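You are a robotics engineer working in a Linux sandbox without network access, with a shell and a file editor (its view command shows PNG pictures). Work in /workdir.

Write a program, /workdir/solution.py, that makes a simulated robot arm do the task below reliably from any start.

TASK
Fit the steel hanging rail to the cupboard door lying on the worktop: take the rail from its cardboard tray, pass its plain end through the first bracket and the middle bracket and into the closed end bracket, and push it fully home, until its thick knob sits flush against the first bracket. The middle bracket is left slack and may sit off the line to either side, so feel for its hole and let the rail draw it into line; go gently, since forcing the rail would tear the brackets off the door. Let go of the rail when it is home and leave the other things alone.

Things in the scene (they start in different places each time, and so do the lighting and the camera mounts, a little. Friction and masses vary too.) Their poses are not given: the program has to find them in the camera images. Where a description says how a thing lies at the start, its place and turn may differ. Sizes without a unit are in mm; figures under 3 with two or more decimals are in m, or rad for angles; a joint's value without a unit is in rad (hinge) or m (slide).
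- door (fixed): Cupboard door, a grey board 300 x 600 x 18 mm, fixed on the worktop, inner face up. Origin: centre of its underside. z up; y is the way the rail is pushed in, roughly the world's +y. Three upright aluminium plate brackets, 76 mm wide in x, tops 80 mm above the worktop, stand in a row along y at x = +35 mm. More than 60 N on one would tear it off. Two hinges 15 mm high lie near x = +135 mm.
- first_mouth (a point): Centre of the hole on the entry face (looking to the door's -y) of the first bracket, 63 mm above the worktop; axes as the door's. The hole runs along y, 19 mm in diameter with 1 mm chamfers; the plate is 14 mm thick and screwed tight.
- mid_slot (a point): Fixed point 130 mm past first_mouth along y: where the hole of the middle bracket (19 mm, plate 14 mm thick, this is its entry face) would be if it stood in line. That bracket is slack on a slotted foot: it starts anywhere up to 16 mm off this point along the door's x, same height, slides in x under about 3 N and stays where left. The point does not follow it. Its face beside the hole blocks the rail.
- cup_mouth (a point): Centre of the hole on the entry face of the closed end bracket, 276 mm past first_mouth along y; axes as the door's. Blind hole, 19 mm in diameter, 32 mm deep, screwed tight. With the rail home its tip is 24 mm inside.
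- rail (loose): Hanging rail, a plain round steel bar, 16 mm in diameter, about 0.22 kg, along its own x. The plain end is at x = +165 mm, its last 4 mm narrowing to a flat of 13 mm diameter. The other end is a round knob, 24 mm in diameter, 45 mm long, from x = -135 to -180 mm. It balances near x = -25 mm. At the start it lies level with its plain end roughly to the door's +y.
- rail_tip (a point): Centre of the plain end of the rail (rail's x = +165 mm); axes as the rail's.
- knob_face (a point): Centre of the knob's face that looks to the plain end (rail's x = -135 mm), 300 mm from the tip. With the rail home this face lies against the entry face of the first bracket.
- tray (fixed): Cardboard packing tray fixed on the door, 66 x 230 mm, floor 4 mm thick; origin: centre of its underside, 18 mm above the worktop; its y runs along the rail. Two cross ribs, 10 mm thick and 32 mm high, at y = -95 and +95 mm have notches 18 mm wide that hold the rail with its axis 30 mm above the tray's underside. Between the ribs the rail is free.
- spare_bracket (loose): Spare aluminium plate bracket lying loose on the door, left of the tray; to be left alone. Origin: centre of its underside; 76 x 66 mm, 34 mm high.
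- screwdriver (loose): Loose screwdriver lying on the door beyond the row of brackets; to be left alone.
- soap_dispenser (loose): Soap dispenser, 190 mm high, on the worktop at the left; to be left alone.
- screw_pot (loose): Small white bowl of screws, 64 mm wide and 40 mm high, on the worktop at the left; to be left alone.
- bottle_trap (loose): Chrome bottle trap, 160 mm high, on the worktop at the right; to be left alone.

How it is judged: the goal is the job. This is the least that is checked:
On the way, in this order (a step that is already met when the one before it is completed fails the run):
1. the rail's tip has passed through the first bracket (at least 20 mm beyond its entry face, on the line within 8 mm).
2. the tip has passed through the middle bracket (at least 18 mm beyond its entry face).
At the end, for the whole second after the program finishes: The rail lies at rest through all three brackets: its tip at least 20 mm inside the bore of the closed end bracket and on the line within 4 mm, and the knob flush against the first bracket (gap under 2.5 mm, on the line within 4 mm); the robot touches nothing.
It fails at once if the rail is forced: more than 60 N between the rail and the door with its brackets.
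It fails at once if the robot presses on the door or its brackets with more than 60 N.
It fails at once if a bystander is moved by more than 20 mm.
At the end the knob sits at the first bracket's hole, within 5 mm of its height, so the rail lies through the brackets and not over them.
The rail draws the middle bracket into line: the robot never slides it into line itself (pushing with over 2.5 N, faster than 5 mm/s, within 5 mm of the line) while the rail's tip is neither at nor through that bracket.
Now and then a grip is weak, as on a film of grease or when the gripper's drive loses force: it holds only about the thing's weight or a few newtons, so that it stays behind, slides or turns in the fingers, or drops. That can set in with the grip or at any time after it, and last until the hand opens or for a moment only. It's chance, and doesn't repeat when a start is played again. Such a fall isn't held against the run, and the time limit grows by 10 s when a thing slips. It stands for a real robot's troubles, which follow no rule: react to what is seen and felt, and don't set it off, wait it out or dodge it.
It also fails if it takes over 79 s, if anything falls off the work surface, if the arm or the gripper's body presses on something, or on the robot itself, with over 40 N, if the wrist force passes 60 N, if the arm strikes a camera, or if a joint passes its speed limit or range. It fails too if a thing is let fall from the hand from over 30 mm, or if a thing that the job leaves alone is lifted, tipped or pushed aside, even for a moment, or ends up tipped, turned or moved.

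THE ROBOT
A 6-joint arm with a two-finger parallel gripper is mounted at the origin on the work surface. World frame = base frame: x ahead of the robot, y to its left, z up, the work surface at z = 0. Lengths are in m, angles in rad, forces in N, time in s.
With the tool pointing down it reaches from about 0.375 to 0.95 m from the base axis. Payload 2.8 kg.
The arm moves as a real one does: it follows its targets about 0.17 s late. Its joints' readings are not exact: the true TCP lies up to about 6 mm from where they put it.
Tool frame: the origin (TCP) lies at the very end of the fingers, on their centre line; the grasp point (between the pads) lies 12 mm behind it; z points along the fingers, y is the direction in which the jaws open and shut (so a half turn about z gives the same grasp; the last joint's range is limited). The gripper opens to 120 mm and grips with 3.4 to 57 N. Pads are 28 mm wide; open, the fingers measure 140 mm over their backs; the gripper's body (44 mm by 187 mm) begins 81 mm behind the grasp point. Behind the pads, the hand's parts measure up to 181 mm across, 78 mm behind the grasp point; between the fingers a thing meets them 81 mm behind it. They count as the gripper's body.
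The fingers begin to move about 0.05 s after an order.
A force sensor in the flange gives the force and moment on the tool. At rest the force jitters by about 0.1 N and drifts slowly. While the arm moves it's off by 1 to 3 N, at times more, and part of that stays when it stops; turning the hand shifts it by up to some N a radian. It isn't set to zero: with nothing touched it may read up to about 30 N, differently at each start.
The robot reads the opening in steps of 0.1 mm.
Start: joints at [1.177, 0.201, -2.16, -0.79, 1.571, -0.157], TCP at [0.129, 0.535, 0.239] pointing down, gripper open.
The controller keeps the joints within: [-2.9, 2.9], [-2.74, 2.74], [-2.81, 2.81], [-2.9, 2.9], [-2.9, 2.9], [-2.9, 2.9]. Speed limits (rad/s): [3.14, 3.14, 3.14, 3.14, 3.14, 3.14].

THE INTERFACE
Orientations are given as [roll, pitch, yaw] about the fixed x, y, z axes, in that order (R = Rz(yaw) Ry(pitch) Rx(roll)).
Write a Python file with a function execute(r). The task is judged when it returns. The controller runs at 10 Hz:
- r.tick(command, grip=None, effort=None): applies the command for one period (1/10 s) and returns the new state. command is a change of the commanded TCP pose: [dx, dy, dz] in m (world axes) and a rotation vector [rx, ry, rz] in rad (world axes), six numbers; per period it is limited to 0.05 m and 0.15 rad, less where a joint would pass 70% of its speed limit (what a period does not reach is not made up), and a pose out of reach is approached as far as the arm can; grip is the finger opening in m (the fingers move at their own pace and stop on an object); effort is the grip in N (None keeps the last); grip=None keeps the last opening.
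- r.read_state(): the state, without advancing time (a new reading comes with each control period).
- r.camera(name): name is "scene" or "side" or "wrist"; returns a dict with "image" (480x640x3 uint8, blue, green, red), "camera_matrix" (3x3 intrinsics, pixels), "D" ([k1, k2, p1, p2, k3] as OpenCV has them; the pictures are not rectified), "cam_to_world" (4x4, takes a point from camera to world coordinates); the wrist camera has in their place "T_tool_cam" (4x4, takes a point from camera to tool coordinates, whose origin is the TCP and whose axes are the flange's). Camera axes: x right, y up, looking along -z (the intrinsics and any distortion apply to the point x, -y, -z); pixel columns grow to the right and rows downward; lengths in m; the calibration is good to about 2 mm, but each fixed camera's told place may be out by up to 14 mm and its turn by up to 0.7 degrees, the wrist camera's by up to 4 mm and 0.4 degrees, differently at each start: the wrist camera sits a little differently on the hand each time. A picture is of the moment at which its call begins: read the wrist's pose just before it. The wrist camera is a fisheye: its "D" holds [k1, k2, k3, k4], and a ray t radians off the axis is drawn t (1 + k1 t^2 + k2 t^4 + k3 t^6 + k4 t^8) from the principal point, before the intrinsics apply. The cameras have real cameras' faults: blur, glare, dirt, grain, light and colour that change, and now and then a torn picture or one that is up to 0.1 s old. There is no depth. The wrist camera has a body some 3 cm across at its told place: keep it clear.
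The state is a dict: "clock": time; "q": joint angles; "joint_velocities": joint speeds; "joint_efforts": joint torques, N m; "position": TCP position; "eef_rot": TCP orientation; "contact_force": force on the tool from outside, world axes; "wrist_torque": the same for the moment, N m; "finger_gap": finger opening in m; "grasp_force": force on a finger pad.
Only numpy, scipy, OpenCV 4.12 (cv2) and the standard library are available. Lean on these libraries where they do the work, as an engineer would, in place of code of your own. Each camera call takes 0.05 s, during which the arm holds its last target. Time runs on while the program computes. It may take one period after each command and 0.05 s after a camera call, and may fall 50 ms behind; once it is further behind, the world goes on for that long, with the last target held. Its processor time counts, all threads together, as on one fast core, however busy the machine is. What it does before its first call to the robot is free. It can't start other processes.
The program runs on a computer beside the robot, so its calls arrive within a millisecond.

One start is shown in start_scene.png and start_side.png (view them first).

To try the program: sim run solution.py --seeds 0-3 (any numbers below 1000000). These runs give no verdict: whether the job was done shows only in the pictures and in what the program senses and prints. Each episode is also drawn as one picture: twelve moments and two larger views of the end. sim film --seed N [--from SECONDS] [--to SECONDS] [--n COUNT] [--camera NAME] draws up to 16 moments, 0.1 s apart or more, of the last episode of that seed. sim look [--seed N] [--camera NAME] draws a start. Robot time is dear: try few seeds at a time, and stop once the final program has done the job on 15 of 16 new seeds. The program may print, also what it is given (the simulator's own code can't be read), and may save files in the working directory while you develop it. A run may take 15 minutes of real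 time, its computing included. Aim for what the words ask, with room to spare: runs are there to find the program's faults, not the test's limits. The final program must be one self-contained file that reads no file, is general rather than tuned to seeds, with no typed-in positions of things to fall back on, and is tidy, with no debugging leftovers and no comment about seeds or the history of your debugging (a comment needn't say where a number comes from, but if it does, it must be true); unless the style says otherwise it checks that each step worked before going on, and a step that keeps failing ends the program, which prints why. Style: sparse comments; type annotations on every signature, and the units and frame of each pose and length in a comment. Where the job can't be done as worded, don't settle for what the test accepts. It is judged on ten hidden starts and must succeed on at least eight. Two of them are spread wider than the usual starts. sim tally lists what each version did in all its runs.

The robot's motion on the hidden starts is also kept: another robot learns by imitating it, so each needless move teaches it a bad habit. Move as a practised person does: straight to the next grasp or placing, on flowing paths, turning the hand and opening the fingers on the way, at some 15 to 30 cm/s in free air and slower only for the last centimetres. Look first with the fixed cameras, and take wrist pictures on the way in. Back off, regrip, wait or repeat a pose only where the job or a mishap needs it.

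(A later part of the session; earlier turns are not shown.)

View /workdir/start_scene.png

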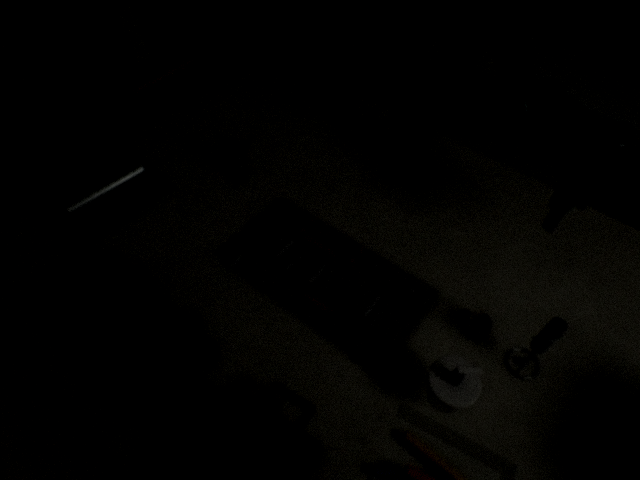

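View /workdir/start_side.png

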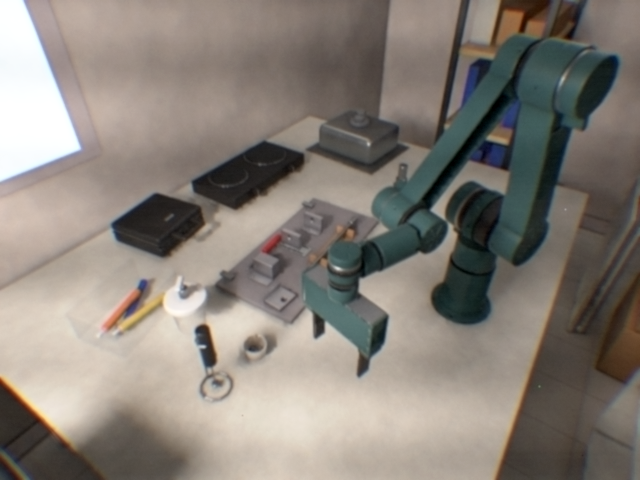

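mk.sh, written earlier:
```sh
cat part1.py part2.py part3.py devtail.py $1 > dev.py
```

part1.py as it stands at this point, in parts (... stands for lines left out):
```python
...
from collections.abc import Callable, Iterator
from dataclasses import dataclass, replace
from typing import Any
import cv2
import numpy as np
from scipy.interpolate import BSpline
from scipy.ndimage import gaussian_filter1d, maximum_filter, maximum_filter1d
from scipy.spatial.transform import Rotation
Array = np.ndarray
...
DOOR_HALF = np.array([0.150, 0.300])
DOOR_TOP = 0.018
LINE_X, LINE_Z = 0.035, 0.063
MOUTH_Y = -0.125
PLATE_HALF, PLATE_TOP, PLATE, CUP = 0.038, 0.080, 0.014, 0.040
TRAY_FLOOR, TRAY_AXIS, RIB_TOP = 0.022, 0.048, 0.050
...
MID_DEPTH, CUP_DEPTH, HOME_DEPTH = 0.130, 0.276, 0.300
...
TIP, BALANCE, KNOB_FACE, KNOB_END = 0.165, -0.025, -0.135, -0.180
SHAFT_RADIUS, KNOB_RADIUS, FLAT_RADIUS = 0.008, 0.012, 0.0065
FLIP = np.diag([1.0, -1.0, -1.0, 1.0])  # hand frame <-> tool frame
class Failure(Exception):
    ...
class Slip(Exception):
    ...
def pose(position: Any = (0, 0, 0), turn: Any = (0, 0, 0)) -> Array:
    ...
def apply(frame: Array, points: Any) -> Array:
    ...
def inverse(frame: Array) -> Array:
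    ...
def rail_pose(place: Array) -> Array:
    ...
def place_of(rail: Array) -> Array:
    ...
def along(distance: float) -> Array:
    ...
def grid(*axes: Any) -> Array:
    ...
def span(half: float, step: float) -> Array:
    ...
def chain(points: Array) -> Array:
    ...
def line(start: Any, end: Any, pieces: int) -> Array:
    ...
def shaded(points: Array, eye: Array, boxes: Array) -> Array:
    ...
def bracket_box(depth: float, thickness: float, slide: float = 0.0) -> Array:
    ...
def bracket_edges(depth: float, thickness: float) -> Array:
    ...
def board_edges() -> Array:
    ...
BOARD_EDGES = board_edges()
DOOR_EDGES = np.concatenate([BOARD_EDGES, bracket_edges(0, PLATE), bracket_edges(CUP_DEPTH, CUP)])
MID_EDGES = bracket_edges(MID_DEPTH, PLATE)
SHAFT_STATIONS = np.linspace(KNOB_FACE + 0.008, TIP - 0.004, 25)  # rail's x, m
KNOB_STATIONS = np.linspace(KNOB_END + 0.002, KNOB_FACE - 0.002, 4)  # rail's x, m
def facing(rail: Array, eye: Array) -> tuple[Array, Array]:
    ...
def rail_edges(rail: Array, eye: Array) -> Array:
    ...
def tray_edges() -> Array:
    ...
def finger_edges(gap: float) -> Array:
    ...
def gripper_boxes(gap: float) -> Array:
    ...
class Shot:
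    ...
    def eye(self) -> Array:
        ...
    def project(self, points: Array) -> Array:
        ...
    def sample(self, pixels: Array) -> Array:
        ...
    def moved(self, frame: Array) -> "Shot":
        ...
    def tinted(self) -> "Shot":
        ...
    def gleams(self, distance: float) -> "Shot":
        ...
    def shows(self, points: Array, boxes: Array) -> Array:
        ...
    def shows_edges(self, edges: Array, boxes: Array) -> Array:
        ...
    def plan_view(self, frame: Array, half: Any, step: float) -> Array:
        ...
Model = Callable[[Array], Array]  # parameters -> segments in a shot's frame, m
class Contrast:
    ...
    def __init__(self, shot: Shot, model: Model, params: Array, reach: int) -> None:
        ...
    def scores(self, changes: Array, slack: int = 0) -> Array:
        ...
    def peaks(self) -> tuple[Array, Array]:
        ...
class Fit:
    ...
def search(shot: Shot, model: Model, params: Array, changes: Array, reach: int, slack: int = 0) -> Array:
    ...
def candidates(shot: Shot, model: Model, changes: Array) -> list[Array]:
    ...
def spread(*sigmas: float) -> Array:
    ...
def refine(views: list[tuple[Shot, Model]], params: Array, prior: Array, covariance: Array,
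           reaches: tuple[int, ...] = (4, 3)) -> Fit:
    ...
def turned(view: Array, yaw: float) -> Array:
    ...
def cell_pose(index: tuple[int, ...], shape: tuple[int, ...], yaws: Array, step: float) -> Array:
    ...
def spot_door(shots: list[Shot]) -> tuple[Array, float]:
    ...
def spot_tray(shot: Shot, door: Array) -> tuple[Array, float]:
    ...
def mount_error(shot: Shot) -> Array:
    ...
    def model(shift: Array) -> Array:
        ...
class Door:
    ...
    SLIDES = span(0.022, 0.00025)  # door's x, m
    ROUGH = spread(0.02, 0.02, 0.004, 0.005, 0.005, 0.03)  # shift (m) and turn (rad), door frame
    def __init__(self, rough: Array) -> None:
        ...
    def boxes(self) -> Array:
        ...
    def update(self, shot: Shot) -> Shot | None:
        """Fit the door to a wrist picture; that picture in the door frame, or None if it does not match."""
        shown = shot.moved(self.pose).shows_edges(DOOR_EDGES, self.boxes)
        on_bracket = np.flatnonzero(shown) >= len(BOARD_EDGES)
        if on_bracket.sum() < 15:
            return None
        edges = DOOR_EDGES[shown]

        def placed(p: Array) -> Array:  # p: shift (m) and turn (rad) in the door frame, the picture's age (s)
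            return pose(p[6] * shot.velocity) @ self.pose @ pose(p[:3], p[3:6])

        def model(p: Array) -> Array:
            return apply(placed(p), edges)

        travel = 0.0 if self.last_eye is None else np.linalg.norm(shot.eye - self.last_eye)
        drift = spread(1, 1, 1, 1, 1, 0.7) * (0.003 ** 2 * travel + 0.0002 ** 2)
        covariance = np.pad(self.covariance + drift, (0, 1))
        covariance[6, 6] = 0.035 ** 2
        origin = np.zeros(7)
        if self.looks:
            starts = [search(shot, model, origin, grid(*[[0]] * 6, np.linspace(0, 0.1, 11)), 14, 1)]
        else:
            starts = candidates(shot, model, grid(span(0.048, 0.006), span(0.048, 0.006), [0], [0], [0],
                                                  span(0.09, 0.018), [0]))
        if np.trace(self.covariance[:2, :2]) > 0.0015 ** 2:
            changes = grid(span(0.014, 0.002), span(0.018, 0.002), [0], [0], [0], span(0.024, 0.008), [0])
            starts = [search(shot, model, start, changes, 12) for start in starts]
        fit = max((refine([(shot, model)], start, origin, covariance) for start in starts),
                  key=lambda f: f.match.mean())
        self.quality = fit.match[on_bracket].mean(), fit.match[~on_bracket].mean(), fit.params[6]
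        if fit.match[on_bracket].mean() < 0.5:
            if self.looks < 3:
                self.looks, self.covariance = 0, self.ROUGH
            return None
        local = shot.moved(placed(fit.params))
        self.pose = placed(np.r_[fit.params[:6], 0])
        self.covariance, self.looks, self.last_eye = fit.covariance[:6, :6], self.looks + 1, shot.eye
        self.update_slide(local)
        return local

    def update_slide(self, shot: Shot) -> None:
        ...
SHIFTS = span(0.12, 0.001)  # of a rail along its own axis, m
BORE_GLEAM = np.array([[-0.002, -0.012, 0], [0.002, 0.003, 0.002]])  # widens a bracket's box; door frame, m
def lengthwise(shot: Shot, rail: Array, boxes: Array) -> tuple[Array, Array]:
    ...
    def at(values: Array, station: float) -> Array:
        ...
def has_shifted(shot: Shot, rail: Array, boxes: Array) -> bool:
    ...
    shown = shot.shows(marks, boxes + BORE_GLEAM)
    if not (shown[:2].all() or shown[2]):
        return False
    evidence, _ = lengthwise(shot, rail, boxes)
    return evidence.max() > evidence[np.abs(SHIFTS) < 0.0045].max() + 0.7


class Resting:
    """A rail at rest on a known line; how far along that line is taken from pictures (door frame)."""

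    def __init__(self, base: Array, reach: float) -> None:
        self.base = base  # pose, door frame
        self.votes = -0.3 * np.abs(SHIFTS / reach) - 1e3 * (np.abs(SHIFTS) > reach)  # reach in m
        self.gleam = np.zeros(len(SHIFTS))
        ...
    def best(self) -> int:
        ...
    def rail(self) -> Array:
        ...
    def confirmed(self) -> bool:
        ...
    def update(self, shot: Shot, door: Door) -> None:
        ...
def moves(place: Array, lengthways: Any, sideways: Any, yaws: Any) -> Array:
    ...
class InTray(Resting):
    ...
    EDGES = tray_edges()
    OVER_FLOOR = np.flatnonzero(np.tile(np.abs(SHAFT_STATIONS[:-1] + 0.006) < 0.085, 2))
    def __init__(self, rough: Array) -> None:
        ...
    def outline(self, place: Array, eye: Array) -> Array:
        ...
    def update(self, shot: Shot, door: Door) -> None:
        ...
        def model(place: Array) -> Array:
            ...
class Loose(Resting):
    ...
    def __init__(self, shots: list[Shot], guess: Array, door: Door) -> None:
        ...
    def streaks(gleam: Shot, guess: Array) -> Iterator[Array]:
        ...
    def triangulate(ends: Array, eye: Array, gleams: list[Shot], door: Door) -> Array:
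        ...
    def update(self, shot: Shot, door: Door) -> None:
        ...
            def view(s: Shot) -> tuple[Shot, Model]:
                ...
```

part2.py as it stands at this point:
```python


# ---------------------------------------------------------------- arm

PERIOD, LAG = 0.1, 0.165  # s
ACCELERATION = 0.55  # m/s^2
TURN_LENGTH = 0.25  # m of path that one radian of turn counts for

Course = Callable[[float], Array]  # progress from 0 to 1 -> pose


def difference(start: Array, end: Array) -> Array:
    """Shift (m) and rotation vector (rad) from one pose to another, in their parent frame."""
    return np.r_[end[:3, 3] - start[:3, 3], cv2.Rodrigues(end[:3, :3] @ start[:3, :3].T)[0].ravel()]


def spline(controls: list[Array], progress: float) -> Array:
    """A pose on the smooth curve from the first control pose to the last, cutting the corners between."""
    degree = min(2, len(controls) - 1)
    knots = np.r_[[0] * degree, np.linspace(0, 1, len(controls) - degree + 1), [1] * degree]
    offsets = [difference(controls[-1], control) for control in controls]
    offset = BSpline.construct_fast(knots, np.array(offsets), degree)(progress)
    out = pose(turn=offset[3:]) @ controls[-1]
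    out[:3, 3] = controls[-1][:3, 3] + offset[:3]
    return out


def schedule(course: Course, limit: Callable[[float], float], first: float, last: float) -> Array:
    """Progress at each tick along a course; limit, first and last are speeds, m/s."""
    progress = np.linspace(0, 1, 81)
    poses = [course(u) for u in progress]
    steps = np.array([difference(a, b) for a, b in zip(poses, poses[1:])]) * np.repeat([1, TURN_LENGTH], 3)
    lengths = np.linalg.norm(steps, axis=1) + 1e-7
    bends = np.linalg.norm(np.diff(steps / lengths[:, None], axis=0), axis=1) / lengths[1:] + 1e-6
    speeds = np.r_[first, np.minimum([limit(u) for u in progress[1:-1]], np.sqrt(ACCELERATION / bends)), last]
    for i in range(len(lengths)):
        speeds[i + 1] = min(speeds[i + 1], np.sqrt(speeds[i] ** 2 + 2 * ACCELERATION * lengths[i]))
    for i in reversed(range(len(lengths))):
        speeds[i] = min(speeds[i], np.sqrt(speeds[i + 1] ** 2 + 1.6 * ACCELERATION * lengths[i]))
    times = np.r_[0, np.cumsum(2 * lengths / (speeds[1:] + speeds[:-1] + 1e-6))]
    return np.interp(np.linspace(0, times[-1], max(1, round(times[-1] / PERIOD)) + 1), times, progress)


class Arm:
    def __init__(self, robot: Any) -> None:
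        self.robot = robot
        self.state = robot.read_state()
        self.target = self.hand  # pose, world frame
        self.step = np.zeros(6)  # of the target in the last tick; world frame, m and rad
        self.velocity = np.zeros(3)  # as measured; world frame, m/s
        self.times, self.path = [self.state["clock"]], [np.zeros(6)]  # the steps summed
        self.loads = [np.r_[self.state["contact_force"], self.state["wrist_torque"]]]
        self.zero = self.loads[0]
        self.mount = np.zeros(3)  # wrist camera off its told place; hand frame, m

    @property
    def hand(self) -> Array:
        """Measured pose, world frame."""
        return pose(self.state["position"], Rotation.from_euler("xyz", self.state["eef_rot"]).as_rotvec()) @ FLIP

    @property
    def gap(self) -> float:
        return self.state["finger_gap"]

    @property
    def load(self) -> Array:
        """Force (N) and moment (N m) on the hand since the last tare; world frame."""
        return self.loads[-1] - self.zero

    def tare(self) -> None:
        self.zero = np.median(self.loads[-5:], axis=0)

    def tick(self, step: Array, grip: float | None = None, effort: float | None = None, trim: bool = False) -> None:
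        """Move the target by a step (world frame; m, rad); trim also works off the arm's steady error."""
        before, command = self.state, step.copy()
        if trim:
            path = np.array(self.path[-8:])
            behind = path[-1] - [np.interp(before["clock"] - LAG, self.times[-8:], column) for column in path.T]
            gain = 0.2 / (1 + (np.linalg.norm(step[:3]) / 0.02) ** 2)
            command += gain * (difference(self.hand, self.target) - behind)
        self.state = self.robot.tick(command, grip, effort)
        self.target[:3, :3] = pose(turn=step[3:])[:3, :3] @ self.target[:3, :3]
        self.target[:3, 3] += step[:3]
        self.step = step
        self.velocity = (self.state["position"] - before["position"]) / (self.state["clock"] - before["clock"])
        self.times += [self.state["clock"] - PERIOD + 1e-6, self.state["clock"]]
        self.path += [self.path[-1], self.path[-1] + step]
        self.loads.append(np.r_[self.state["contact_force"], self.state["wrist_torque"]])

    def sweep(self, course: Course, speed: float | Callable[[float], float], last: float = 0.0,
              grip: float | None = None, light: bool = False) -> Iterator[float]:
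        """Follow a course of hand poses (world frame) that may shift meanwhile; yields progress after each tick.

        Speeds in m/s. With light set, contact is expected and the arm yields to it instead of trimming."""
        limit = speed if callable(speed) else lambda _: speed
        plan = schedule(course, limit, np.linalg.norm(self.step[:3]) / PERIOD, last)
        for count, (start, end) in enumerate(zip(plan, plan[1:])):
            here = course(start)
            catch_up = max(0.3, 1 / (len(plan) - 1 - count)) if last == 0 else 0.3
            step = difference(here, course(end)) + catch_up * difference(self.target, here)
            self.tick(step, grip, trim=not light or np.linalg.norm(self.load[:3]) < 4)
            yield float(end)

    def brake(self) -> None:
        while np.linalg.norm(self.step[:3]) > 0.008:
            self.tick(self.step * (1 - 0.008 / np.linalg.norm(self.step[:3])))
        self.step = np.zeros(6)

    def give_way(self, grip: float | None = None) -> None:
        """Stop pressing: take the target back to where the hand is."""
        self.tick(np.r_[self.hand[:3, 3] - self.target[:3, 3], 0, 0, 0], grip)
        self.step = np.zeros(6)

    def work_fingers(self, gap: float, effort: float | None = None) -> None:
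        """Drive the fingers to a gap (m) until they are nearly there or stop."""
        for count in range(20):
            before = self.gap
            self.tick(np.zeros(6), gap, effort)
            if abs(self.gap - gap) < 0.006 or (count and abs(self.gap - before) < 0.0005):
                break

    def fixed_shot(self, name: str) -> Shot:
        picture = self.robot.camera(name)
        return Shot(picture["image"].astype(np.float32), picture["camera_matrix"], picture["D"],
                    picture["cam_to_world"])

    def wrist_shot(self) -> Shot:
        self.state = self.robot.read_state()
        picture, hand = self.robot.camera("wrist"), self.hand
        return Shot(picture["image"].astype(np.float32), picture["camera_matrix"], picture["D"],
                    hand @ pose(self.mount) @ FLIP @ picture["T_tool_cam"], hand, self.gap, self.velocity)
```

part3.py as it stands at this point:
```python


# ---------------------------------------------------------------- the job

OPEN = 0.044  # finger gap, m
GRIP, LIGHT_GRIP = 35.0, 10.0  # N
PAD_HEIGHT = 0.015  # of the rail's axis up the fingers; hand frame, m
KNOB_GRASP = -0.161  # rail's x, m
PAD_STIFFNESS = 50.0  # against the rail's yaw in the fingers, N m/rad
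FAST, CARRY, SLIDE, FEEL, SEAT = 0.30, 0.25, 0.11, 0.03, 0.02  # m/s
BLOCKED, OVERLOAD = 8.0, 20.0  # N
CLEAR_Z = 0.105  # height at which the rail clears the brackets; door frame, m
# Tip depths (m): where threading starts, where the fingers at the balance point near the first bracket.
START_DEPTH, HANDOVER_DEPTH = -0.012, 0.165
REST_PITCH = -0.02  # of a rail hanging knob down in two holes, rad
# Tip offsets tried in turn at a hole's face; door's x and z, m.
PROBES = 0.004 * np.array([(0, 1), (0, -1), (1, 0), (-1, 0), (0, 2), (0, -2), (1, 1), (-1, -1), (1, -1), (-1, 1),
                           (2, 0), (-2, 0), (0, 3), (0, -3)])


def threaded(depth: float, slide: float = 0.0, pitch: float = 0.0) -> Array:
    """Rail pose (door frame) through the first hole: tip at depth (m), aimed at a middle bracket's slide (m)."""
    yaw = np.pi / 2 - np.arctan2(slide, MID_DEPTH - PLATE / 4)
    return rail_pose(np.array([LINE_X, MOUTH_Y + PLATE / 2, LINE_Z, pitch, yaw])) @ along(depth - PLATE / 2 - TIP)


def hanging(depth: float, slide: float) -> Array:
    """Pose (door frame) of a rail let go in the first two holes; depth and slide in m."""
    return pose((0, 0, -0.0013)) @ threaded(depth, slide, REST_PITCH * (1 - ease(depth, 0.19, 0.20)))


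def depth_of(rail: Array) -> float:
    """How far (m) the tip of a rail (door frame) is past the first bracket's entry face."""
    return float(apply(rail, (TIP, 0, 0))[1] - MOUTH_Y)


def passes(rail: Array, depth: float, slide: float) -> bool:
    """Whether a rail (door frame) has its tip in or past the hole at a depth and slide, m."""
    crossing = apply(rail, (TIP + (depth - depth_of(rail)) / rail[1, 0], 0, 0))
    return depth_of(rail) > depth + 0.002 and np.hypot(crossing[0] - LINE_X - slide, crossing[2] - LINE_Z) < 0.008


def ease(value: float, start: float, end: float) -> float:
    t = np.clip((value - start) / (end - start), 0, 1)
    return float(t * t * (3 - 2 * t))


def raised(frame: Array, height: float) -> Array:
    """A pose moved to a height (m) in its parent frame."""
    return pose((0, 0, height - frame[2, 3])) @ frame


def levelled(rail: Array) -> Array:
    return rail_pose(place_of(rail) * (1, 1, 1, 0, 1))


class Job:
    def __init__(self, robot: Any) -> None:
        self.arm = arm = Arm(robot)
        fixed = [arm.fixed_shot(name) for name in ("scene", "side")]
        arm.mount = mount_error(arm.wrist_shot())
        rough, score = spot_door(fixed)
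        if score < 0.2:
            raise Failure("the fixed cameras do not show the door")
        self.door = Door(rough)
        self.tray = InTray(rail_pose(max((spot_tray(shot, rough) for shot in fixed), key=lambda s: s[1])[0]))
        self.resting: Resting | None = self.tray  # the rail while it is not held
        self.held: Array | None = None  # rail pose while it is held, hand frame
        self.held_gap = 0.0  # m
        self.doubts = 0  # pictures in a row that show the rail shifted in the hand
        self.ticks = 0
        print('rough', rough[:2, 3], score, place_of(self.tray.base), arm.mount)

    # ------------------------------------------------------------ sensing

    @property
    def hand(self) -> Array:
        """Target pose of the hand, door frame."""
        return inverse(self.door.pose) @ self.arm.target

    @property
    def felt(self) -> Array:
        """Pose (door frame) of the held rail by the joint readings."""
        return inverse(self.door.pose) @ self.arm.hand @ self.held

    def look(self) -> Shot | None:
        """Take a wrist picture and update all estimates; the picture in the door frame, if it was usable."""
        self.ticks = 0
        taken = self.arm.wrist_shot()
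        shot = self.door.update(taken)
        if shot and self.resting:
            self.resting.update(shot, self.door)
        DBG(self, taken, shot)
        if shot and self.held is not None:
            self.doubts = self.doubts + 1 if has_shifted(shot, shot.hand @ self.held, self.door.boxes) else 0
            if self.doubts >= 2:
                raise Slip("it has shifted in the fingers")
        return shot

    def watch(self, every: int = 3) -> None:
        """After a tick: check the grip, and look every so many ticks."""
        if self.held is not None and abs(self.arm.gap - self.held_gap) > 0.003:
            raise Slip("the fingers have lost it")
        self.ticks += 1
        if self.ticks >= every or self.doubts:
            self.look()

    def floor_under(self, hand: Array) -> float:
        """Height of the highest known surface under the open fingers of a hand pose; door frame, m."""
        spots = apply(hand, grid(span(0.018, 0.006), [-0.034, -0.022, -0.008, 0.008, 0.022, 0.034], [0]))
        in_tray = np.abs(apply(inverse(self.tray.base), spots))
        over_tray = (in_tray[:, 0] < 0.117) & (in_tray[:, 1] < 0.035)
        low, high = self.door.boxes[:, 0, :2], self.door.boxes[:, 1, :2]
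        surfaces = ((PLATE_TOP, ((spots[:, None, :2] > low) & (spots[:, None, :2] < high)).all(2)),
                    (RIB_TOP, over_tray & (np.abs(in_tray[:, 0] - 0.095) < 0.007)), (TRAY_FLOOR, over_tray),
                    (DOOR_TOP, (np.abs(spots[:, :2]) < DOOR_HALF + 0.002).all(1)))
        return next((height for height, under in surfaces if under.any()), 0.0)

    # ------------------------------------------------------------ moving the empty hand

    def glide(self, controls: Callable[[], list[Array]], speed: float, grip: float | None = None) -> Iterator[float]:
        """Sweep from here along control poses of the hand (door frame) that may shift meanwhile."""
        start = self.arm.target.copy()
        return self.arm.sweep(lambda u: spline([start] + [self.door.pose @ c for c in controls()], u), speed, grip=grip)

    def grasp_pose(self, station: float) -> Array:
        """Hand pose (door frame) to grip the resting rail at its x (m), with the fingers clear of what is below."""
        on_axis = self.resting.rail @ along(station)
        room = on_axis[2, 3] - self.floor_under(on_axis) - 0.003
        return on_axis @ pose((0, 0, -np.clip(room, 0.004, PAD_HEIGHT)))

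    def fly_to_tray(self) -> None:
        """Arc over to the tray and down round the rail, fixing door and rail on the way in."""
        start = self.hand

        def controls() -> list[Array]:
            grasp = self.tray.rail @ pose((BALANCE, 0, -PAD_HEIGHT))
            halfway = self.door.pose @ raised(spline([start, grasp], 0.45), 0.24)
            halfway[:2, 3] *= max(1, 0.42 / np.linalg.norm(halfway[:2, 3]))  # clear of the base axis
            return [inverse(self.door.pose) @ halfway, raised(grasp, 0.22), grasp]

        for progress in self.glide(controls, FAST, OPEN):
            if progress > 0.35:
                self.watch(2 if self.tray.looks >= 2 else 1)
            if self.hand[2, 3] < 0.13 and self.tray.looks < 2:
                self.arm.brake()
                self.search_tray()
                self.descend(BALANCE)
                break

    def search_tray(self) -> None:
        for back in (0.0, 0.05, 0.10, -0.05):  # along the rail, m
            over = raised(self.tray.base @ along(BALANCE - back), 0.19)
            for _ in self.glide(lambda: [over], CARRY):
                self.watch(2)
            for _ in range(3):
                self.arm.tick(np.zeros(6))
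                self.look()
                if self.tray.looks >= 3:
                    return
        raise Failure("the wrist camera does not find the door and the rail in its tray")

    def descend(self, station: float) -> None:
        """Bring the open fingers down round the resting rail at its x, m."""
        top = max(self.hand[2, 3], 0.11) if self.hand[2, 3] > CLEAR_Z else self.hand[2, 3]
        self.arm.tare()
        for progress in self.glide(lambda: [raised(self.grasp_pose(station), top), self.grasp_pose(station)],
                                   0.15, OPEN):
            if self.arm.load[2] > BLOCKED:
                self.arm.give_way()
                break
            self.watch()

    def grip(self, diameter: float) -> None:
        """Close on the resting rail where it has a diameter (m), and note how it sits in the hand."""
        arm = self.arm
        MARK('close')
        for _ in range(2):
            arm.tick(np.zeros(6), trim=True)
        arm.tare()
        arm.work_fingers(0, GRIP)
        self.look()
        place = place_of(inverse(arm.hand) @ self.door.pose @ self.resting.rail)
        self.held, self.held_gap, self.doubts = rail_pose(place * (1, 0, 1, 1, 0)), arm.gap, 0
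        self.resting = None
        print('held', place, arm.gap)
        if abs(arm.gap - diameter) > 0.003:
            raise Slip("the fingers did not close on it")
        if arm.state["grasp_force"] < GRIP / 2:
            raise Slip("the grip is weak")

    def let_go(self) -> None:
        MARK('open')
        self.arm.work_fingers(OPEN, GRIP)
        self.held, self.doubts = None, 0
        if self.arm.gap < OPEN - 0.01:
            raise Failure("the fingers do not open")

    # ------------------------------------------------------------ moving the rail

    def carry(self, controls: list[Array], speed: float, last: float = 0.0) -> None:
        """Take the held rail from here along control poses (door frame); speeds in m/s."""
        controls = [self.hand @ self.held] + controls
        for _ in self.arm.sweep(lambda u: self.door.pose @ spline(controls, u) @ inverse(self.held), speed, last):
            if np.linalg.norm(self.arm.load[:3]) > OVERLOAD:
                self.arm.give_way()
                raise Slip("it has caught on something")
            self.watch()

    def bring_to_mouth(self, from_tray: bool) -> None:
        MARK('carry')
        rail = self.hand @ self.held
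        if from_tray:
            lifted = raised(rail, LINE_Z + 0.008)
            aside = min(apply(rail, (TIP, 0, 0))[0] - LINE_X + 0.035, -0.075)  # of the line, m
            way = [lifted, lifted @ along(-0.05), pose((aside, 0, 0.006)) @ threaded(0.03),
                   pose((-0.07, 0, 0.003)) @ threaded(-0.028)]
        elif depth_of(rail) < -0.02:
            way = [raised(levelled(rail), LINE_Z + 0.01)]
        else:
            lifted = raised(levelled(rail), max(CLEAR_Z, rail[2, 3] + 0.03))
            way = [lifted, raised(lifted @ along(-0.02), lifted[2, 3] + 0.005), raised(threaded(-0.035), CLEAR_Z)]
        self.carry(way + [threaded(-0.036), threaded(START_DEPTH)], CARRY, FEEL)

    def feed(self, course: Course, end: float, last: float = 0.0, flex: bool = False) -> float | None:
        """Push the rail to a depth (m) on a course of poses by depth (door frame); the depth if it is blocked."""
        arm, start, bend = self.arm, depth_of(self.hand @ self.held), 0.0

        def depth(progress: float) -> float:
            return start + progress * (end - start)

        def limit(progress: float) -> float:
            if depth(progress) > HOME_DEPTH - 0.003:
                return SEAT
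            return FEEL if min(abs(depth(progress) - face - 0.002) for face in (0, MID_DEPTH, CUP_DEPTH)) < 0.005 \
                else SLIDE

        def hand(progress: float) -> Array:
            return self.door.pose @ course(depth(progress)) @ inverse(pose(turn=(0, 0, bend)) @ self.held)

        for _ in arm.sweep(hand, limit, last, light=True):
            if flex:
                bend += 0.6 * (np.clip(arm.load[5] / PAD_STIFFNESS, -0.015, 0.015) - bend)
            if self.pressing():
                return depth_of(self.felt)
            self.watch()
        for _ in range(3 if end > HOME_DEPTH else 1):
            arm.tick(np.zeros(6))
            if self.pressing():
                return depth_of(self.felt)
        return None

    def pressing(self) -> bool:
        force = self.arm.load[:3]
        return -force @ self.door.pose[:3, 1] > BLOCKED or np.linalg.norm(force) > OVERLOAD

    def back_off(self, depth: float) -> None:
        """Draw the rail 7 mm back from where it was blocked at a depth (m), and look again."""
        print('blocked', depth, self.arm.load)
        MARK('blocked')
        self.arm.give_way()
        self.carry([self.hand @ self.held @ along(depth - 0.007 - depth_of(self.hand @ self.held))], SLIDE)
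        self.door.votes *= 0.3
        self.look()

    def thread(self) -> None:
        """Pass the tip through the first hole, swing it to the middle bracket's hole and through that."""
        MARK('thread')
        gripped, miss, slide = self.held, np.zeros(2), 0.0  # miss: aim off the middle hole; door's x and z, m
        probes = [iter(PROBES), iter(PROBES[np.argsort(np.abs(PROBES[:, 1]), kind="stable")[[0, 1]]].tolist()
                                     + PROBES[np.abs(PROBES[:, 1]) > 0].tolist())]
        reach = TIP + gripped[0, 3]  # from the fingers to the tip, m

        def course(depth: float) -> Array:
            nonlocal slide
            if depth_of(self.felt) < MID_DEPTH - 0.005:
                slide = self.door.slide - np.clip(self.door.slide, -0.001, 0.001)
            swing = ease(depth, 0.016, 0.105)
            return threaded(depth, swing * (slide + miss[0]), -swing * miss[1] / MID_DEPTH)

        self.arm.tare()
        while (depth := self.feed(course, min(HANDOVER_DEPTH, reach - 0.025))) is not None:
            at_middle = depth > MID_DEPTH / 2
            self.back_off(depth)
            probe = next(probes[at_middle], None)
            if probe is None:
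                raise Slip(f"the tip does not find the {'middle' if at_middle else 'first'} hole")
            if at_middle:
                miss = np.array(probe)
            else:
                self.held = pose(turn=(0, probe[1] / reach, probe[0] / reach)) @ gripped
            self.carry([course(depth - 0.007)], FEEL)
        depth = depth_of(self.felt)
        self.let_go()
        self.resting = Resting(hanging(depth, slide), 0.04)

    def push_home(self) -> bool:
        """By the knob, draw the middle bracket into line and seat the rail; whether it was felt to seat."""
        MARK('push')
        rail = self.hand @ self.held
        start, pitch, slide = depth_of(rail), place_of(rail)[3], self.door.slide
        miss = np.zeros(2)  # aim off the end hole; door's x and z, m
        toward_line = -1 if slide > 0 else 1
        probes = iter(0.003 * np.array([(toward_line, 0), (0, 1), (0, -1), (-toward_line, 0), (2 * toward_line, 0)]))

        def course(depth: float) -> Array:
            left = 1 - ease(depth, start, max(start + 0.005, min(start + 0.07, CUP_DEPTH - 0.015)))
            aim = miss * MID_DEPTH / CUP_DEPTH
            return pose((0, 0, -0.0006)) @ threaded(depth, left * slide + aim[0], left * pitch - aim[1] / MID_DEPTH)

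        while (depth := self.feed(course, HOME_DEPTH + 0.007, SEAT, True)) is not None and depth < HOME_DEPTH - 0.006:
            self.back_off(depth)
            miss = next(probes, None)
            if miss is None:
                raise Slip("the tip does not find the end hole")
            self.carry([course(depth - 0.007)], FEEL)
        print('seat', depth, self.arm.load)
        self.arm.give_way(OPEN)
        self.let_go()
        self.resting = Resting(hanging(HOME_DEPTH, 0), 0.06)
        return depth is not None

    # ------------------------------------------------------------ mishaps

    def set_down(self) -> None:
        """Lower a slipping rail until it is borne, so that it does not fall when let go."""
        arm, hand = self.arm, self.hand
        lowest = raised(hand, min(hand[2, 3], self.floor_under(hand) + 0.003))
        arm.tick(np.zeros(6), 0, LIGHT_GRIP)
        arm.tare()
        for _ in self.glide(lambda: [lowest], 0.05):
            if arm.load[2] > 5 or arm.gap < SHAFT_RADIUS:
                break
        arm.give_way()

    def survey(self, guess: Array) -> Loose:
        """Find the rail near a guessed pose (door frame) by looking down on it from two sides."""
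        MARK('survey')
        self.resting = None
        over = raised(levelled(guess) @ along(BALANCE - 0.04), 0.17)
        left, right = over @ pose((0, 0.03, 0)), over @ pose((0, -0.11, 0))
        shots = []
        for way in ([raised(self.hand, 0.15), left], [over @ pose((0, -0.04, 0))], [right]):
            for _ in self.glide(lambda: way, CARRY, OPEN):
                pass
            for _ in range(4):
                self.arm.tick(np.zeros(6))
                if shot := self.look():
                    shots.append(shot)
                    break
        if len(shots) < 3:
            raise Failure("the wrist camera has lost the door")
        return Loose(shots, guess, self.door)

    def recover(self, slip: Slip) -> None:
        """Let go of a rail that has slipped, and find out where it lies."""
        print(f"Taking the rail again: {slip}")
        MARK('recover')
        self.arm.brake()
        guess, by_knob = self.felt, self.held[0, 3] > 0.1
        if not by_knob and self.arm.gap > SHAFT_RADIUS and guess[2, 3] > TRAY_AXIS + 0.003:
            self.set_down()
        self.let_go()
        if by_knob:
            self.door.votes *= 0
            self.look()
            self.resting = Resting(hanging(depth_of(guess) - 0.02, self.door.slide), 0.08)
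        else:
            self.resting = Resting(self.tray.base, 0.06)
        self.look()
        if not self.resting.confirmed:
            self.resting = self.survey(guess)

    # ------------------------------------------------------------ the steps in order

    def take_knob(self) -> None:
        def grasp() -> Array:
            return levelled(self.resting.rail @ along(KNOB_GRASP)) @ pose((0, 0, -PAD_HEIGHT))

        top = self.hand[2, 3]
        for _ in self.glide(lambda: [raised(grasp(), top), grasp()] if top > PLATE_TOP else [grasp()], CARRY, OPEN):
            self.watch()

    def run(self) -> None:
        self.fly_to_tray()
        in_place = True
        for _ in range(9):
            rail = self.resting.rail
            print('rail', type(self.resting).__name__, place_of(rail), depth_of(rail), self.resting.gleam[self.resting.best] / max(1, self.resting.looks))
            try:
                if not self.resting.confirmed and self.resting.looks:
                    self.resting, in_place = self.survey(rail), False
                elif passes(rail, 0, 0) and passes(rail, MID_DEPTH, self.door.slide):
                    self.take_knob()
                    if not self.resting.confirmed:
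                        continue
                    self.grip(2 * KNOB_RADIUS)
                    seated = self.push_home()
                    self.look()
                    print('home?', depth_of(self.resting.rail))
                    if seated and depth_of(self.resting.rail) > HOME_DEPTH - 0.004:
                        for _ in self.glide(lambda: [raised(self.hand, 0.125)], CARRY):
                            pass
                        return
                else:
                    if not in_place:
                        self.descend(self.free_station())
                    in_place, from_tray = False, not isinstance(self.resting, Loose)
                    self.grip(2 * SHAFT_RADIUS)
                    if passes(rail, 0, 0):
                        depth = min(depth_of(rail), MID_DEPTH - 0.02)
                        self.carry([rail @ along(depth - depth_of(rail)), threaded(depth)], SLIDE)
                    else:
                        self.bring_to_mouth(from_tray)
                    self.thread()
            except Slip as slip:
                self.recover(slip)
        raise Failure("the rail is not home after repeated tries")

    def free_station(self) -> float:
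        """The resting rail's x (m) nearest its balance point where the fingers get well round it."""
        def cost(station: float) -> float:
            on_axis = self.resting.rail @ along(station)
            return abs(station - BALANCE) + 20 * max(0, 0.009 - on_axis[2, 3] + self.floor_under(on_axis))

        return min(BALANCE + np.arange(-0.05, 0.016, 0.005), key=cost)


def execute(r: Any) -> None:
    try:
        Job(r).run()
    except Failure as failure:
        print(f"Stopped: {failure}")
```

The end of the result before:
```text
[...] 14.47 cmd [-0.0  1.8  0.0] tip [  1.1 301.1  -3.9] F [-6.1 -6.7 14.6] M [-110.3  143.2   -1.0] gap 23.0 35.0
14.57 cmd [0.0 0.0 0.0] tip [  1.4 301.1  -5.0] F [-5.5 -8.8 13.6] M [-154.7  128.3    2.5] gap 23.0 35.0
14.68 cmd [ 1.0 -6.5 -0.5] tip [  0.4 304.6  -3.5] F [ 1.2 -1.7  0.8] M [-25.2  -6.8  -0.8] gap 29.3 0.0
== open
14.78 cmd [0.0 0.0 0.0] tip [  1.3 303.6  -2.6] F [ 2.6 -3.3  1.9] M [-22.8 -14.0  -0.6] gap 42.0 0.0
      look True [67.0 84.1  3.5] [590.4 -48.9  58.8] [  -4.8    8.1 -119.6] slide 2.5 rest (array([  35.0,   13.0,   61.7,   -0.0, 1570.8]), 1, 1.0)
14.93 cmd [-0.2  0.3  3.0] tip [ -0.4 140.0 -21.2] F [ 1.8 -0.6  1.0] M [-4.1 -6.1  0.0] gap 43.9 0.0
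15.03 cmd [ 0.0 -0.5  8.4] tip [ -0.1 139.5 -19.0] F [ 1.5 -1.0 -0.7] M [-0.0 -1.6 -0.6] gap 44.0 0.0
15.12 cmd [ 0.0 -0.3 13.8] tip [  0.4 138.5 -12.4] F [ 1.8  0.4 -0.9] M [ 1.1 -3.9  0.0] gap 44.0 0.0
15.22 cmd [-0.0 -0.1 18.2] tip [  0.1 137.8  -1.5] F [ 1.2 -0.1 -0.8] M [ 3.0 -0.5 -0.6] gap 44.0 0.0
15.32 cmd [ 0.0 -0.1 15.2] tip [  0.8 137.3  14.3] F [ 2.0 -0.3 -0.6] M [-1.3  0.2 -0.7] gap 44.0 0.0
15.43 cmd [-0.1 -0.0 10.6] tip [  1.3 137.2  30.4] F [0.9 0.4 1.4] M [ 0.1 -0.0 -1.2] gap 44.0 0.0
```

```bash
cd /workdir; python3 - <<'E'
def rep(s,a,b):
    assert s.count(a)==1,(s.count(a),a);return s.replace(a,b)
s=open('part1.py').read()
s=rep(s,"drift = spread(1, 1, 1, 1, 1, 0.7) * (0.003 ** 2 * travel + 0.0002 ** 2)","drift = spread(1, 1, 1, 1.5, 1.5, 2) * (0.003 ** 2 * travel + 0.0003 ** 2)")
s=rep(s,'''class Resting:''','''def centred(shot: Shot, held: Array, covariance: Array, boxes: Array) -> tuple[Array, Array]:
    """A held rail's pose (hand frame) refined in y (m) and yaw (rad), and the covariance of those two."""
    shown = shot.shows_edges(rail_edges(shot.hand @ held, shot.eye), boxes)

    def nudged(p: Array) -> Array:
        return pose((0, p[0], 0), (0, 0, p[1])) @ held

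    fit = refine([(shot, lambda p: rail_edges(shot.hand @ nudged(p), shot.eye)[shown])], np.zeros(2), np.zeros(2),
                 covariance, (2,))
    return nudged(fit.params), fit.covariance


class Resting:''')
open('part1.py','w').write(s)
s=open('part2.py').read()
s=rep(s,"PERIOD, LAG = 0.1, 0.165  # s\nACCELERATION = 0.55  # m/s^2\n","PERIOD = 0.1  # s\nACCELERATION = 0.5  # m/s^2\nMOST_CHANGE = 0.008  # of the step from one tick to the next, m\nSTART = pose((0.129, 0.535, 0.239), (0, 0, 1.334))  # the hand's commanded pose at the start, world frame\n")
s=rep(s,"progress = np.linspace(0, 1, 81)","progress = (1 - np.cos(np.linspace(0, np.pi, 121))) / 2")
s=rep(s,"""        self.target = self.hand  # pose, world frame
""","""        at_start = np.linalg.norm(difference(START, self.hand)) < 0.025
        self.target = START.copy() if at_start else self.hand  # pose, world frame
""")
s=rep(s,"""        self.times, self.path = [self.state["clock"]], [np.zeros(6)]  # the steps summed
""","")
a=s.index("    def tick(");b=s.index("        self.target[:3, :3] = pose(turn=step")
s=s[:a]+'''    def tick(self, step: Array, grip: float | None = None, effort: float | None = None) -> None:
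        """Move the target by a step; world frame, m and rad."""
        before = self.state
        self.state = self.robot.tick(step, grip, effort)
'''+s[b:]
s=rep(s,"""        self.times += [self.state["clock"] - PERIOD + 1e-6, self.state["clock"]]
        self.path += [self.path[-1], self.path[-1] + step]
""","")
a=s.index("    def sweep(");b=s.index("    def give_way")
s=s[:a]+'''    def wait(self, grip: float | None = None, effort: float | None = None) -> None:
        self.tick(np.zeros(6), grip, effort)

    def ease_into(self, step: Array, grip: float | None = None) -> None:
        change = step - self.step
        self.tick(self.step + change * min(1, MOST_CHANGE / (np.linalg.norm(change[:3]) + 1e-9)), grip)

    def sweep(self, course: Course, speed: float | Callable[[float], float], last: float = 0.0,
              grip: float | None = None) -> Iterator[float]:
        """Follow a course of hand poses (world frame) that may shift meanwhile; yields progress after each tick.

        The speed limit and the last speed are in m/s."""
        limit = speed if callable(speed) else lambda _: speed
        plan = schedule(course, limit, np.linalg.norm(self.step[:3]) / PERIOD, last)
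        for count, (start, end) in enumerate(zip(plan, plan[1:])):
            here = course(start)
            catch_up = 0.4 if last else max(0.4, 1 / (len(plan) - 1 - count))
            self.ease_into(difference(here, course(end)) + catch_up * difference(self.target, here), grip)
            yield float(end)
        while not last and np.linalg.norm((rest := difference(self.target, course(1)))[:3]) > 0.001:
            self.ease_into(0.6 * rest, grip)

    def brake(self) -> None:
        while np.linalg.norm(self.step[:3]) > MOST_CHANGE:
            self.ease_into(np.zeros(6))
        self.step = np.zeros(6)

'''+s[b:]
s=rep(s,"            self.tick(np.zeros(6), gap, effort)","            self.wait(gap, effort)")
open('part2.py','w').write(s)
s=open('part3.py').read()
s=s.replace("self.arm.tick(np.zeros(6))","self.arm.wait()").replace("arm.tick(np.zeros(6))","arm.wait()").replace("arm.tick(np.zeros(6), 0, LIGHT_GRIP)","arm.wait(0, LIGHT_GRIP)")
s=rep(s,"""        for _ in range(2):
            arm.tick(np.zeros(6), trim=True)
        arm.tare()
        arm.work_fingers(0, GRIP)
""","""        arm.wait()
        arm.tare()
        arm.work_fingers(0, GRIP)
        if np.linalg.norm(difference(arm.target, arm.hand)[:3]) > 0.004 and np.linalg.norm(arm.load[:3]) < 3:
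            arm.target = arm.hand  # the controller has dropped part of a command
""")
s=rep(s,"        self.resting = None\n        print('held'","        self.resting, self.held_spread = None, spread(0.0006, 0.005)\n        print('held'")
s=rep(s,"        self.held_gap = 0.0  # m\n","        self.held_gap = 0.0  # m\n        self.held_spread = np.eye(2)  # covariance of its y (m) and yaw (rad)\n")
s=rep(s,"""                raise Slip("it has shifted in the fingers")
""","""                raise Slip("it has shifted in the fingers")
            if not self.doubts and not passes(self.felt @ along(0.01), 0, 0):
                self.held, self.held_spread = centred(shot, self.held, self.held_spread, self.door.boxes)
""")
a=s.index("        def limit(progress");b=s.index("        def hand(progress")
s=s[:a]+'''        def limit(progress: float) -> float:
            if depth(progress) > HOME_DEPTH - 0.003:
                return SEAT
            at_face = any(-0.004 < depth(progress) - face < 0.011 for face in (0, MID_DEPTH))
            return FEEL if at_face or depth(progress) > CUP_DEPTH - 0.004 else SLIDE

'''+s[b:]
s=rep(s,"""        for _ in arm.sweep(hand, limit, last, light=True):
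            if flex:
                bend += 0.6 * (np.clip(arm.load[5] / PAD_STIFFNESS, -0.015, 0.015) - bend)
""","""        for progress in arm.sweep(hand, limit, last):
            if depth(progress) > CUP_DEPTH + 0.011:
                bend *= 0.7
            elif flex and depth(progress) < CUP_DEPTH:
                bend += 0.6 * (np.clip(arm.load[5] / PAD_STIFFNESS, -0.015, 0.015) - bend)
""")
s=s.replace("depth - 0.007","depth - RETREAT").replace("Draw the rail 7 mm back","Draw the rail back")
s=rep(s,"REST_PITCH =","RETREAT = 0.009  # from a face that blocks the tip, m\nREST_PITCH =")
s=rep(s,"""        self.door.votes *= 0.3
        self.look()
""","""        self.door.votes *= 0.3
        self.arm.wait()
        self.look()
""")
a=s.index("# Tip offsets tried");b=s.index("\n\ndef threaded")
s=s[:a]+'''# Tip offsets tried in turn at each hole's face; door's x and z, m.
FIRST_PROBES = 0.004 * np.array([(0, 0), (0, 1), (0, -1), (0, 2), (0, -2), (1, 0), (-1, 0), (0, 3), (0, -3)])
MID_PROBES = 0.0035 * np.array([(0, 0), (0, 1), (0, -1), (1, 0), (-1, 0), (0, 2), (0, -2), (2, 0), (-2, 0)])
CUP_PROBES = 0.003 * np.array([(0, 0), (1, 0), (0, 1), (0, -1), (-1, 0), (2, 0)])  # x towards the line
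'''+s[b:]
a=s.index("        probes = [iter(PROBES)");b=s.index("        reach = TIP")
s=s[:a]+"        probes = iter(FIRST_PROBES), iter(MID_PROBES)\n"+s[b:]
s=rep(s,"miss = np.array(probe)","miss = probe")
s=rep(s,"""        toward_line = -1 if slide > 0 else 1
        probes = iter(0.003 * np.array([(toward_line, 0), (0, 1), (0, -1), (-toward_line, 0), (2 * toward_line, 0)]))
""","""        probes = iter(CUP_PROBES * (-1 if slide > 0 else 1, 1))
""")
s=rep(s,"threaded(-0.036), threaded(START_DEPTH)","threaded(-0.040), threaded(START_DEPTH)")
s=rep(s,"""HOME_DEPTH - 0.004:
                        for _ in self.glide(lambda: [raised(self.hand, 0.125)], CARRY):""","""HOME_DEPTH - 0.002:
                        clear = raised(self.hand, 0.11)
                        for _ in self.glide(lambda: [clear], CARRY):""")
open('part3.py','w').write(s)
E
sh mk.sh; sim run dev.py --seeds 0,4-6
```

```text
seed 0: stopped at 27.68 s: the program stopped with an error, or used up its computing time (27.68 s, 0.08 s of it while the program computed)
  peaks (forces smoothed over 0.04 s; joint_speed as a share of its limit): {'wrist_N': 17.03, 'joint_speed': 0.29}
  printed:
    Traceback (most recent call last):
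      File "/workdir/dev.py", line 1257, in execute
        _pk.dump(LOG, open(f'data/run_{k}.pkl', 'wb'))
        ~~~~~~~~^^^^^^^^^^^^^^^^^^^^^^^^^^^^^^^^^^^^^^
    OSError: [Errno 27] File too large
    rough [0.5471 0.1343] 0.4840017358462016 [-0.0802 -0.0264  0.048  -0.      1.6008] [ 0.0004  0.0005 -0.0022]
    rail InTray [-0.0842  0.004   0.048   0.      1.6224] 0.2937562542977705 0.9661234636498833
    held [ 0.0268  0.0001  0.0152 -0.0021  0.006 ] 0.015336
    rail Resting [ 0.0352 -0.1265  0.0615 -0.02    1.5886] 0.16340098867260378 0.0
    held [ 0.1625  0.0002  0.0187 -0.0193  0.0001] 0.023004
    blocked 0.2776287497478921 [-5.6319 -8.9561 11.0464 -1.5274  0.9987  0.776 ]
    blocked 0.27812772957895915 [-1.6871 -9.1756  8.1569 -1.6348  0.4833  0.438 ]
    blocked 0.27823185936067985 [-5.2963 -9.758  10.6248 -1.6971  0.9973  0.8076]
    blocked 0.27818387944774825 [-4.4596 -8.3043  9.127  -1.6889  0.7906  0.4763]
    blocked 0.2782123266093751 [ -1.4046 -10.2451   6.432   -1.6543   0.2235   0.2913]
    blocked 0.27821723071949966 [-0.1582 -9.3656  3.7534 -1.8286  0.0461  0.1225]
    blocked 0.27824296502336715 [ -2.6592 -10.1378   8.0238  -1.9433   0.5978   0.7797]
    Taking the rail again: the tip does not find the end hole
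    rail Resting [ 0.0354 -0.0142  0.0617 -0.      1.5668] 0.27575040034361853 0.9993587457216703
    held [ 0.1626  0.0006  0.0158 -0.001   0.0029] 0.023004
    seat 0.3011984244004421 [-0.9014 -8.8925 -1.1109 -1.4738  0.1288 -0.2986]
    home? 0.303
    log 10526 clock 27.6833
seed 4: ran (22.93 s, 0.08 s of it while the program computed)
  peaks (forces smoothed over 0.04 s; joint_speed as a share of its limit): {'wrist_N': 25.06, 'joint_speed': 0.31}
  printed:
    rough [0.5733 0.101 ] 0.7477441430091858 [-0.1043 -0.0538  0.048  -0.      1.4808] [-0.0025 -0.0005  0.0022]
    rail InTray [-0.0874 -0.0547  0.048   0.      1.4942] 0.23479630539591662 0.999249088889702
    held [ 0.0268  0.0004  0.0165 -0.0026  0.0021] 0.015336
    rail Resting [ 0.0347 -0.1274  0.0615 -0.02    1.5431] 0.16252684975881176 0.0
    held [ 0.162   0.0002  0.0189 -0.0194 -0.    ] 0.023004
    blocked 0.1759727119181471 [-4.4691 -7.9344 10.2598 -1.1911  0.8661  0.1951]
    blocked 0.1983017061786471 [-6.6995 -7.5044  9.9617 -0.8776  1.106   0.193 ]
    blocked 0.2296472271076102 [-5.9513 -7.6915 13.2284 -0.7437  1.1782  0.1031]
    blocked 0.2311177502450717 [-7.9861 -7.7347 13.7668 -0.9732  1.3423  0.5784]
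    Taking the rail again: it has caught on something
    rail Resting [ 0.0346 -0.0522  0.0617 -0.      1.5767] 0.23781214997542532 0.9962504133303067
    held [ 0.1597  0.0002  0.0161 -0.0009 -0.0024] 0.023004
    seat 0.3023315766385063 [ -0.5128 -10.5078  -3.882   -1.9513   0.1627   0.0049]
    home? 0.303
    log 10679 clock 21.6333
seed 5: ran (20.57 s, 0.12 s of it while the program computed)
  peaks (forces smoothed over 0.04 s; joint_speed as a share of its limit): {'wrist_N': 23.85, 'joint_speed': 0.36}
  printed:
    rough [0.5169 0.0992] 0.7199743390083313 [-0.0824 -0.029   0.048  -0.      1.6308] [-0.0043  0.0001  0.0005]
    rail InTray [-0.0983 -0.0325  0.048  -0.      1.6412] 0.2571373751128697 0.7584437878930123
    held [ 0.0261 -0.      0.016  -0.0028 -0.0032] 0.015336
    rail Resting [ 0.0346 -0.1271  0.0615 -0.02    1.5313] 0.16276937258788762 0.0
    held [ 0.1645 -0.0001  0.019  -0.0195 -0.0008] 0.023004
    blocked 0.17682548847489876 [-4.3466 -7.7715  8.7933 -1.209   1.0108  0.3951]
    blocked 0.2566082618375489 [-9.6572 -7.0901 17.8212 -1.073   2.1432  0.3802]
    Taking the rail again: it has caught on something
    rail Resting [ 0.0359 -0.0298  0.0617 -0.      1.5609] 0.2601699746259251 0.9959616753841654
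    held [ 0.1599  0.0001  0.0162 -0.0013 -0.0024] 0.023004
    seat 0.3007392417018575 [-0.5028 -9.8362 -2.7305 -1.8061 -0.0069  0.0008]
    home? 0.301
    log 10628 clock 19.225
seed 6: ran (24.11 s, 0.06 s of it while the program computed)
  peaks (forces smoothed over 0.04 s; joint_speed as a share of its limit): {'wrist_N': 25.57, 'joint_speed': 0.27}
  printed:
    rough [0.643  0.0557] 0.6686171889305115 [-0.113  -0.065   0.048  -0.      1.6908] [-0.0016  0.0006 -0.0033]
    rail InTray [-0.0821 -0.0487  0.048   0.      1.6644] 0.24061562676690393 0.9856368504533493
    held [ 0.0256 -0.0002  0.0152 -0.0033  0.003 ] 0.015336
    blocked 0.0003356128919829726 [ -1.7522 -10.5847  -0.989   -2.218    0.3087   0.1381]
    rail Resting [ 0.0349 -0.1262  0.0615 -0.02    1.557 ] 0.1637857941833754 0.0
    held [ 0.1638  0.0002  0.0187 -0.0191 -0.0001] 0.023004
    blocked 0.2764962231811811 [ -2.3609 -11.3347   6.6912  -1.8515   0.5386  -0.0072]
    blocked 0.2770015597964849 [ -3.7376 -10.7134   6.9341  -1.7667   0.5984   0.0288]
    blocked 0.28421675707806654 [-10.8738  -7.0009  19.2336  -1.1039   2.1451  -0.1943]
    Taking the rail again: it has caught on something
    rail Resting [ 0.0364 -0.0015  0.0617 -0.      1.5589] 0.28851292411959245 0.9999999932157315
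    held [ 0.1604  0.0005  0.015   0.0003 -0.0012] 0.023004
    seat 0.3018190617647607 [  2.9189 -11.372   -0.585   -2.0712  -0.624   -0.4045]
    home? 0.302
    log 10562 clock 22.8083
seed 0 drawn, picture: /workdir/pics/film_16_0.png
seed 4 drawn, picture: /workdir/pics/film_16_4.png
seed 5 drawn, picture: /workdir/pics/film_16_5.png
seed 6 drawn, picture: /workdir/pics/film_16_6.png
4 run
```

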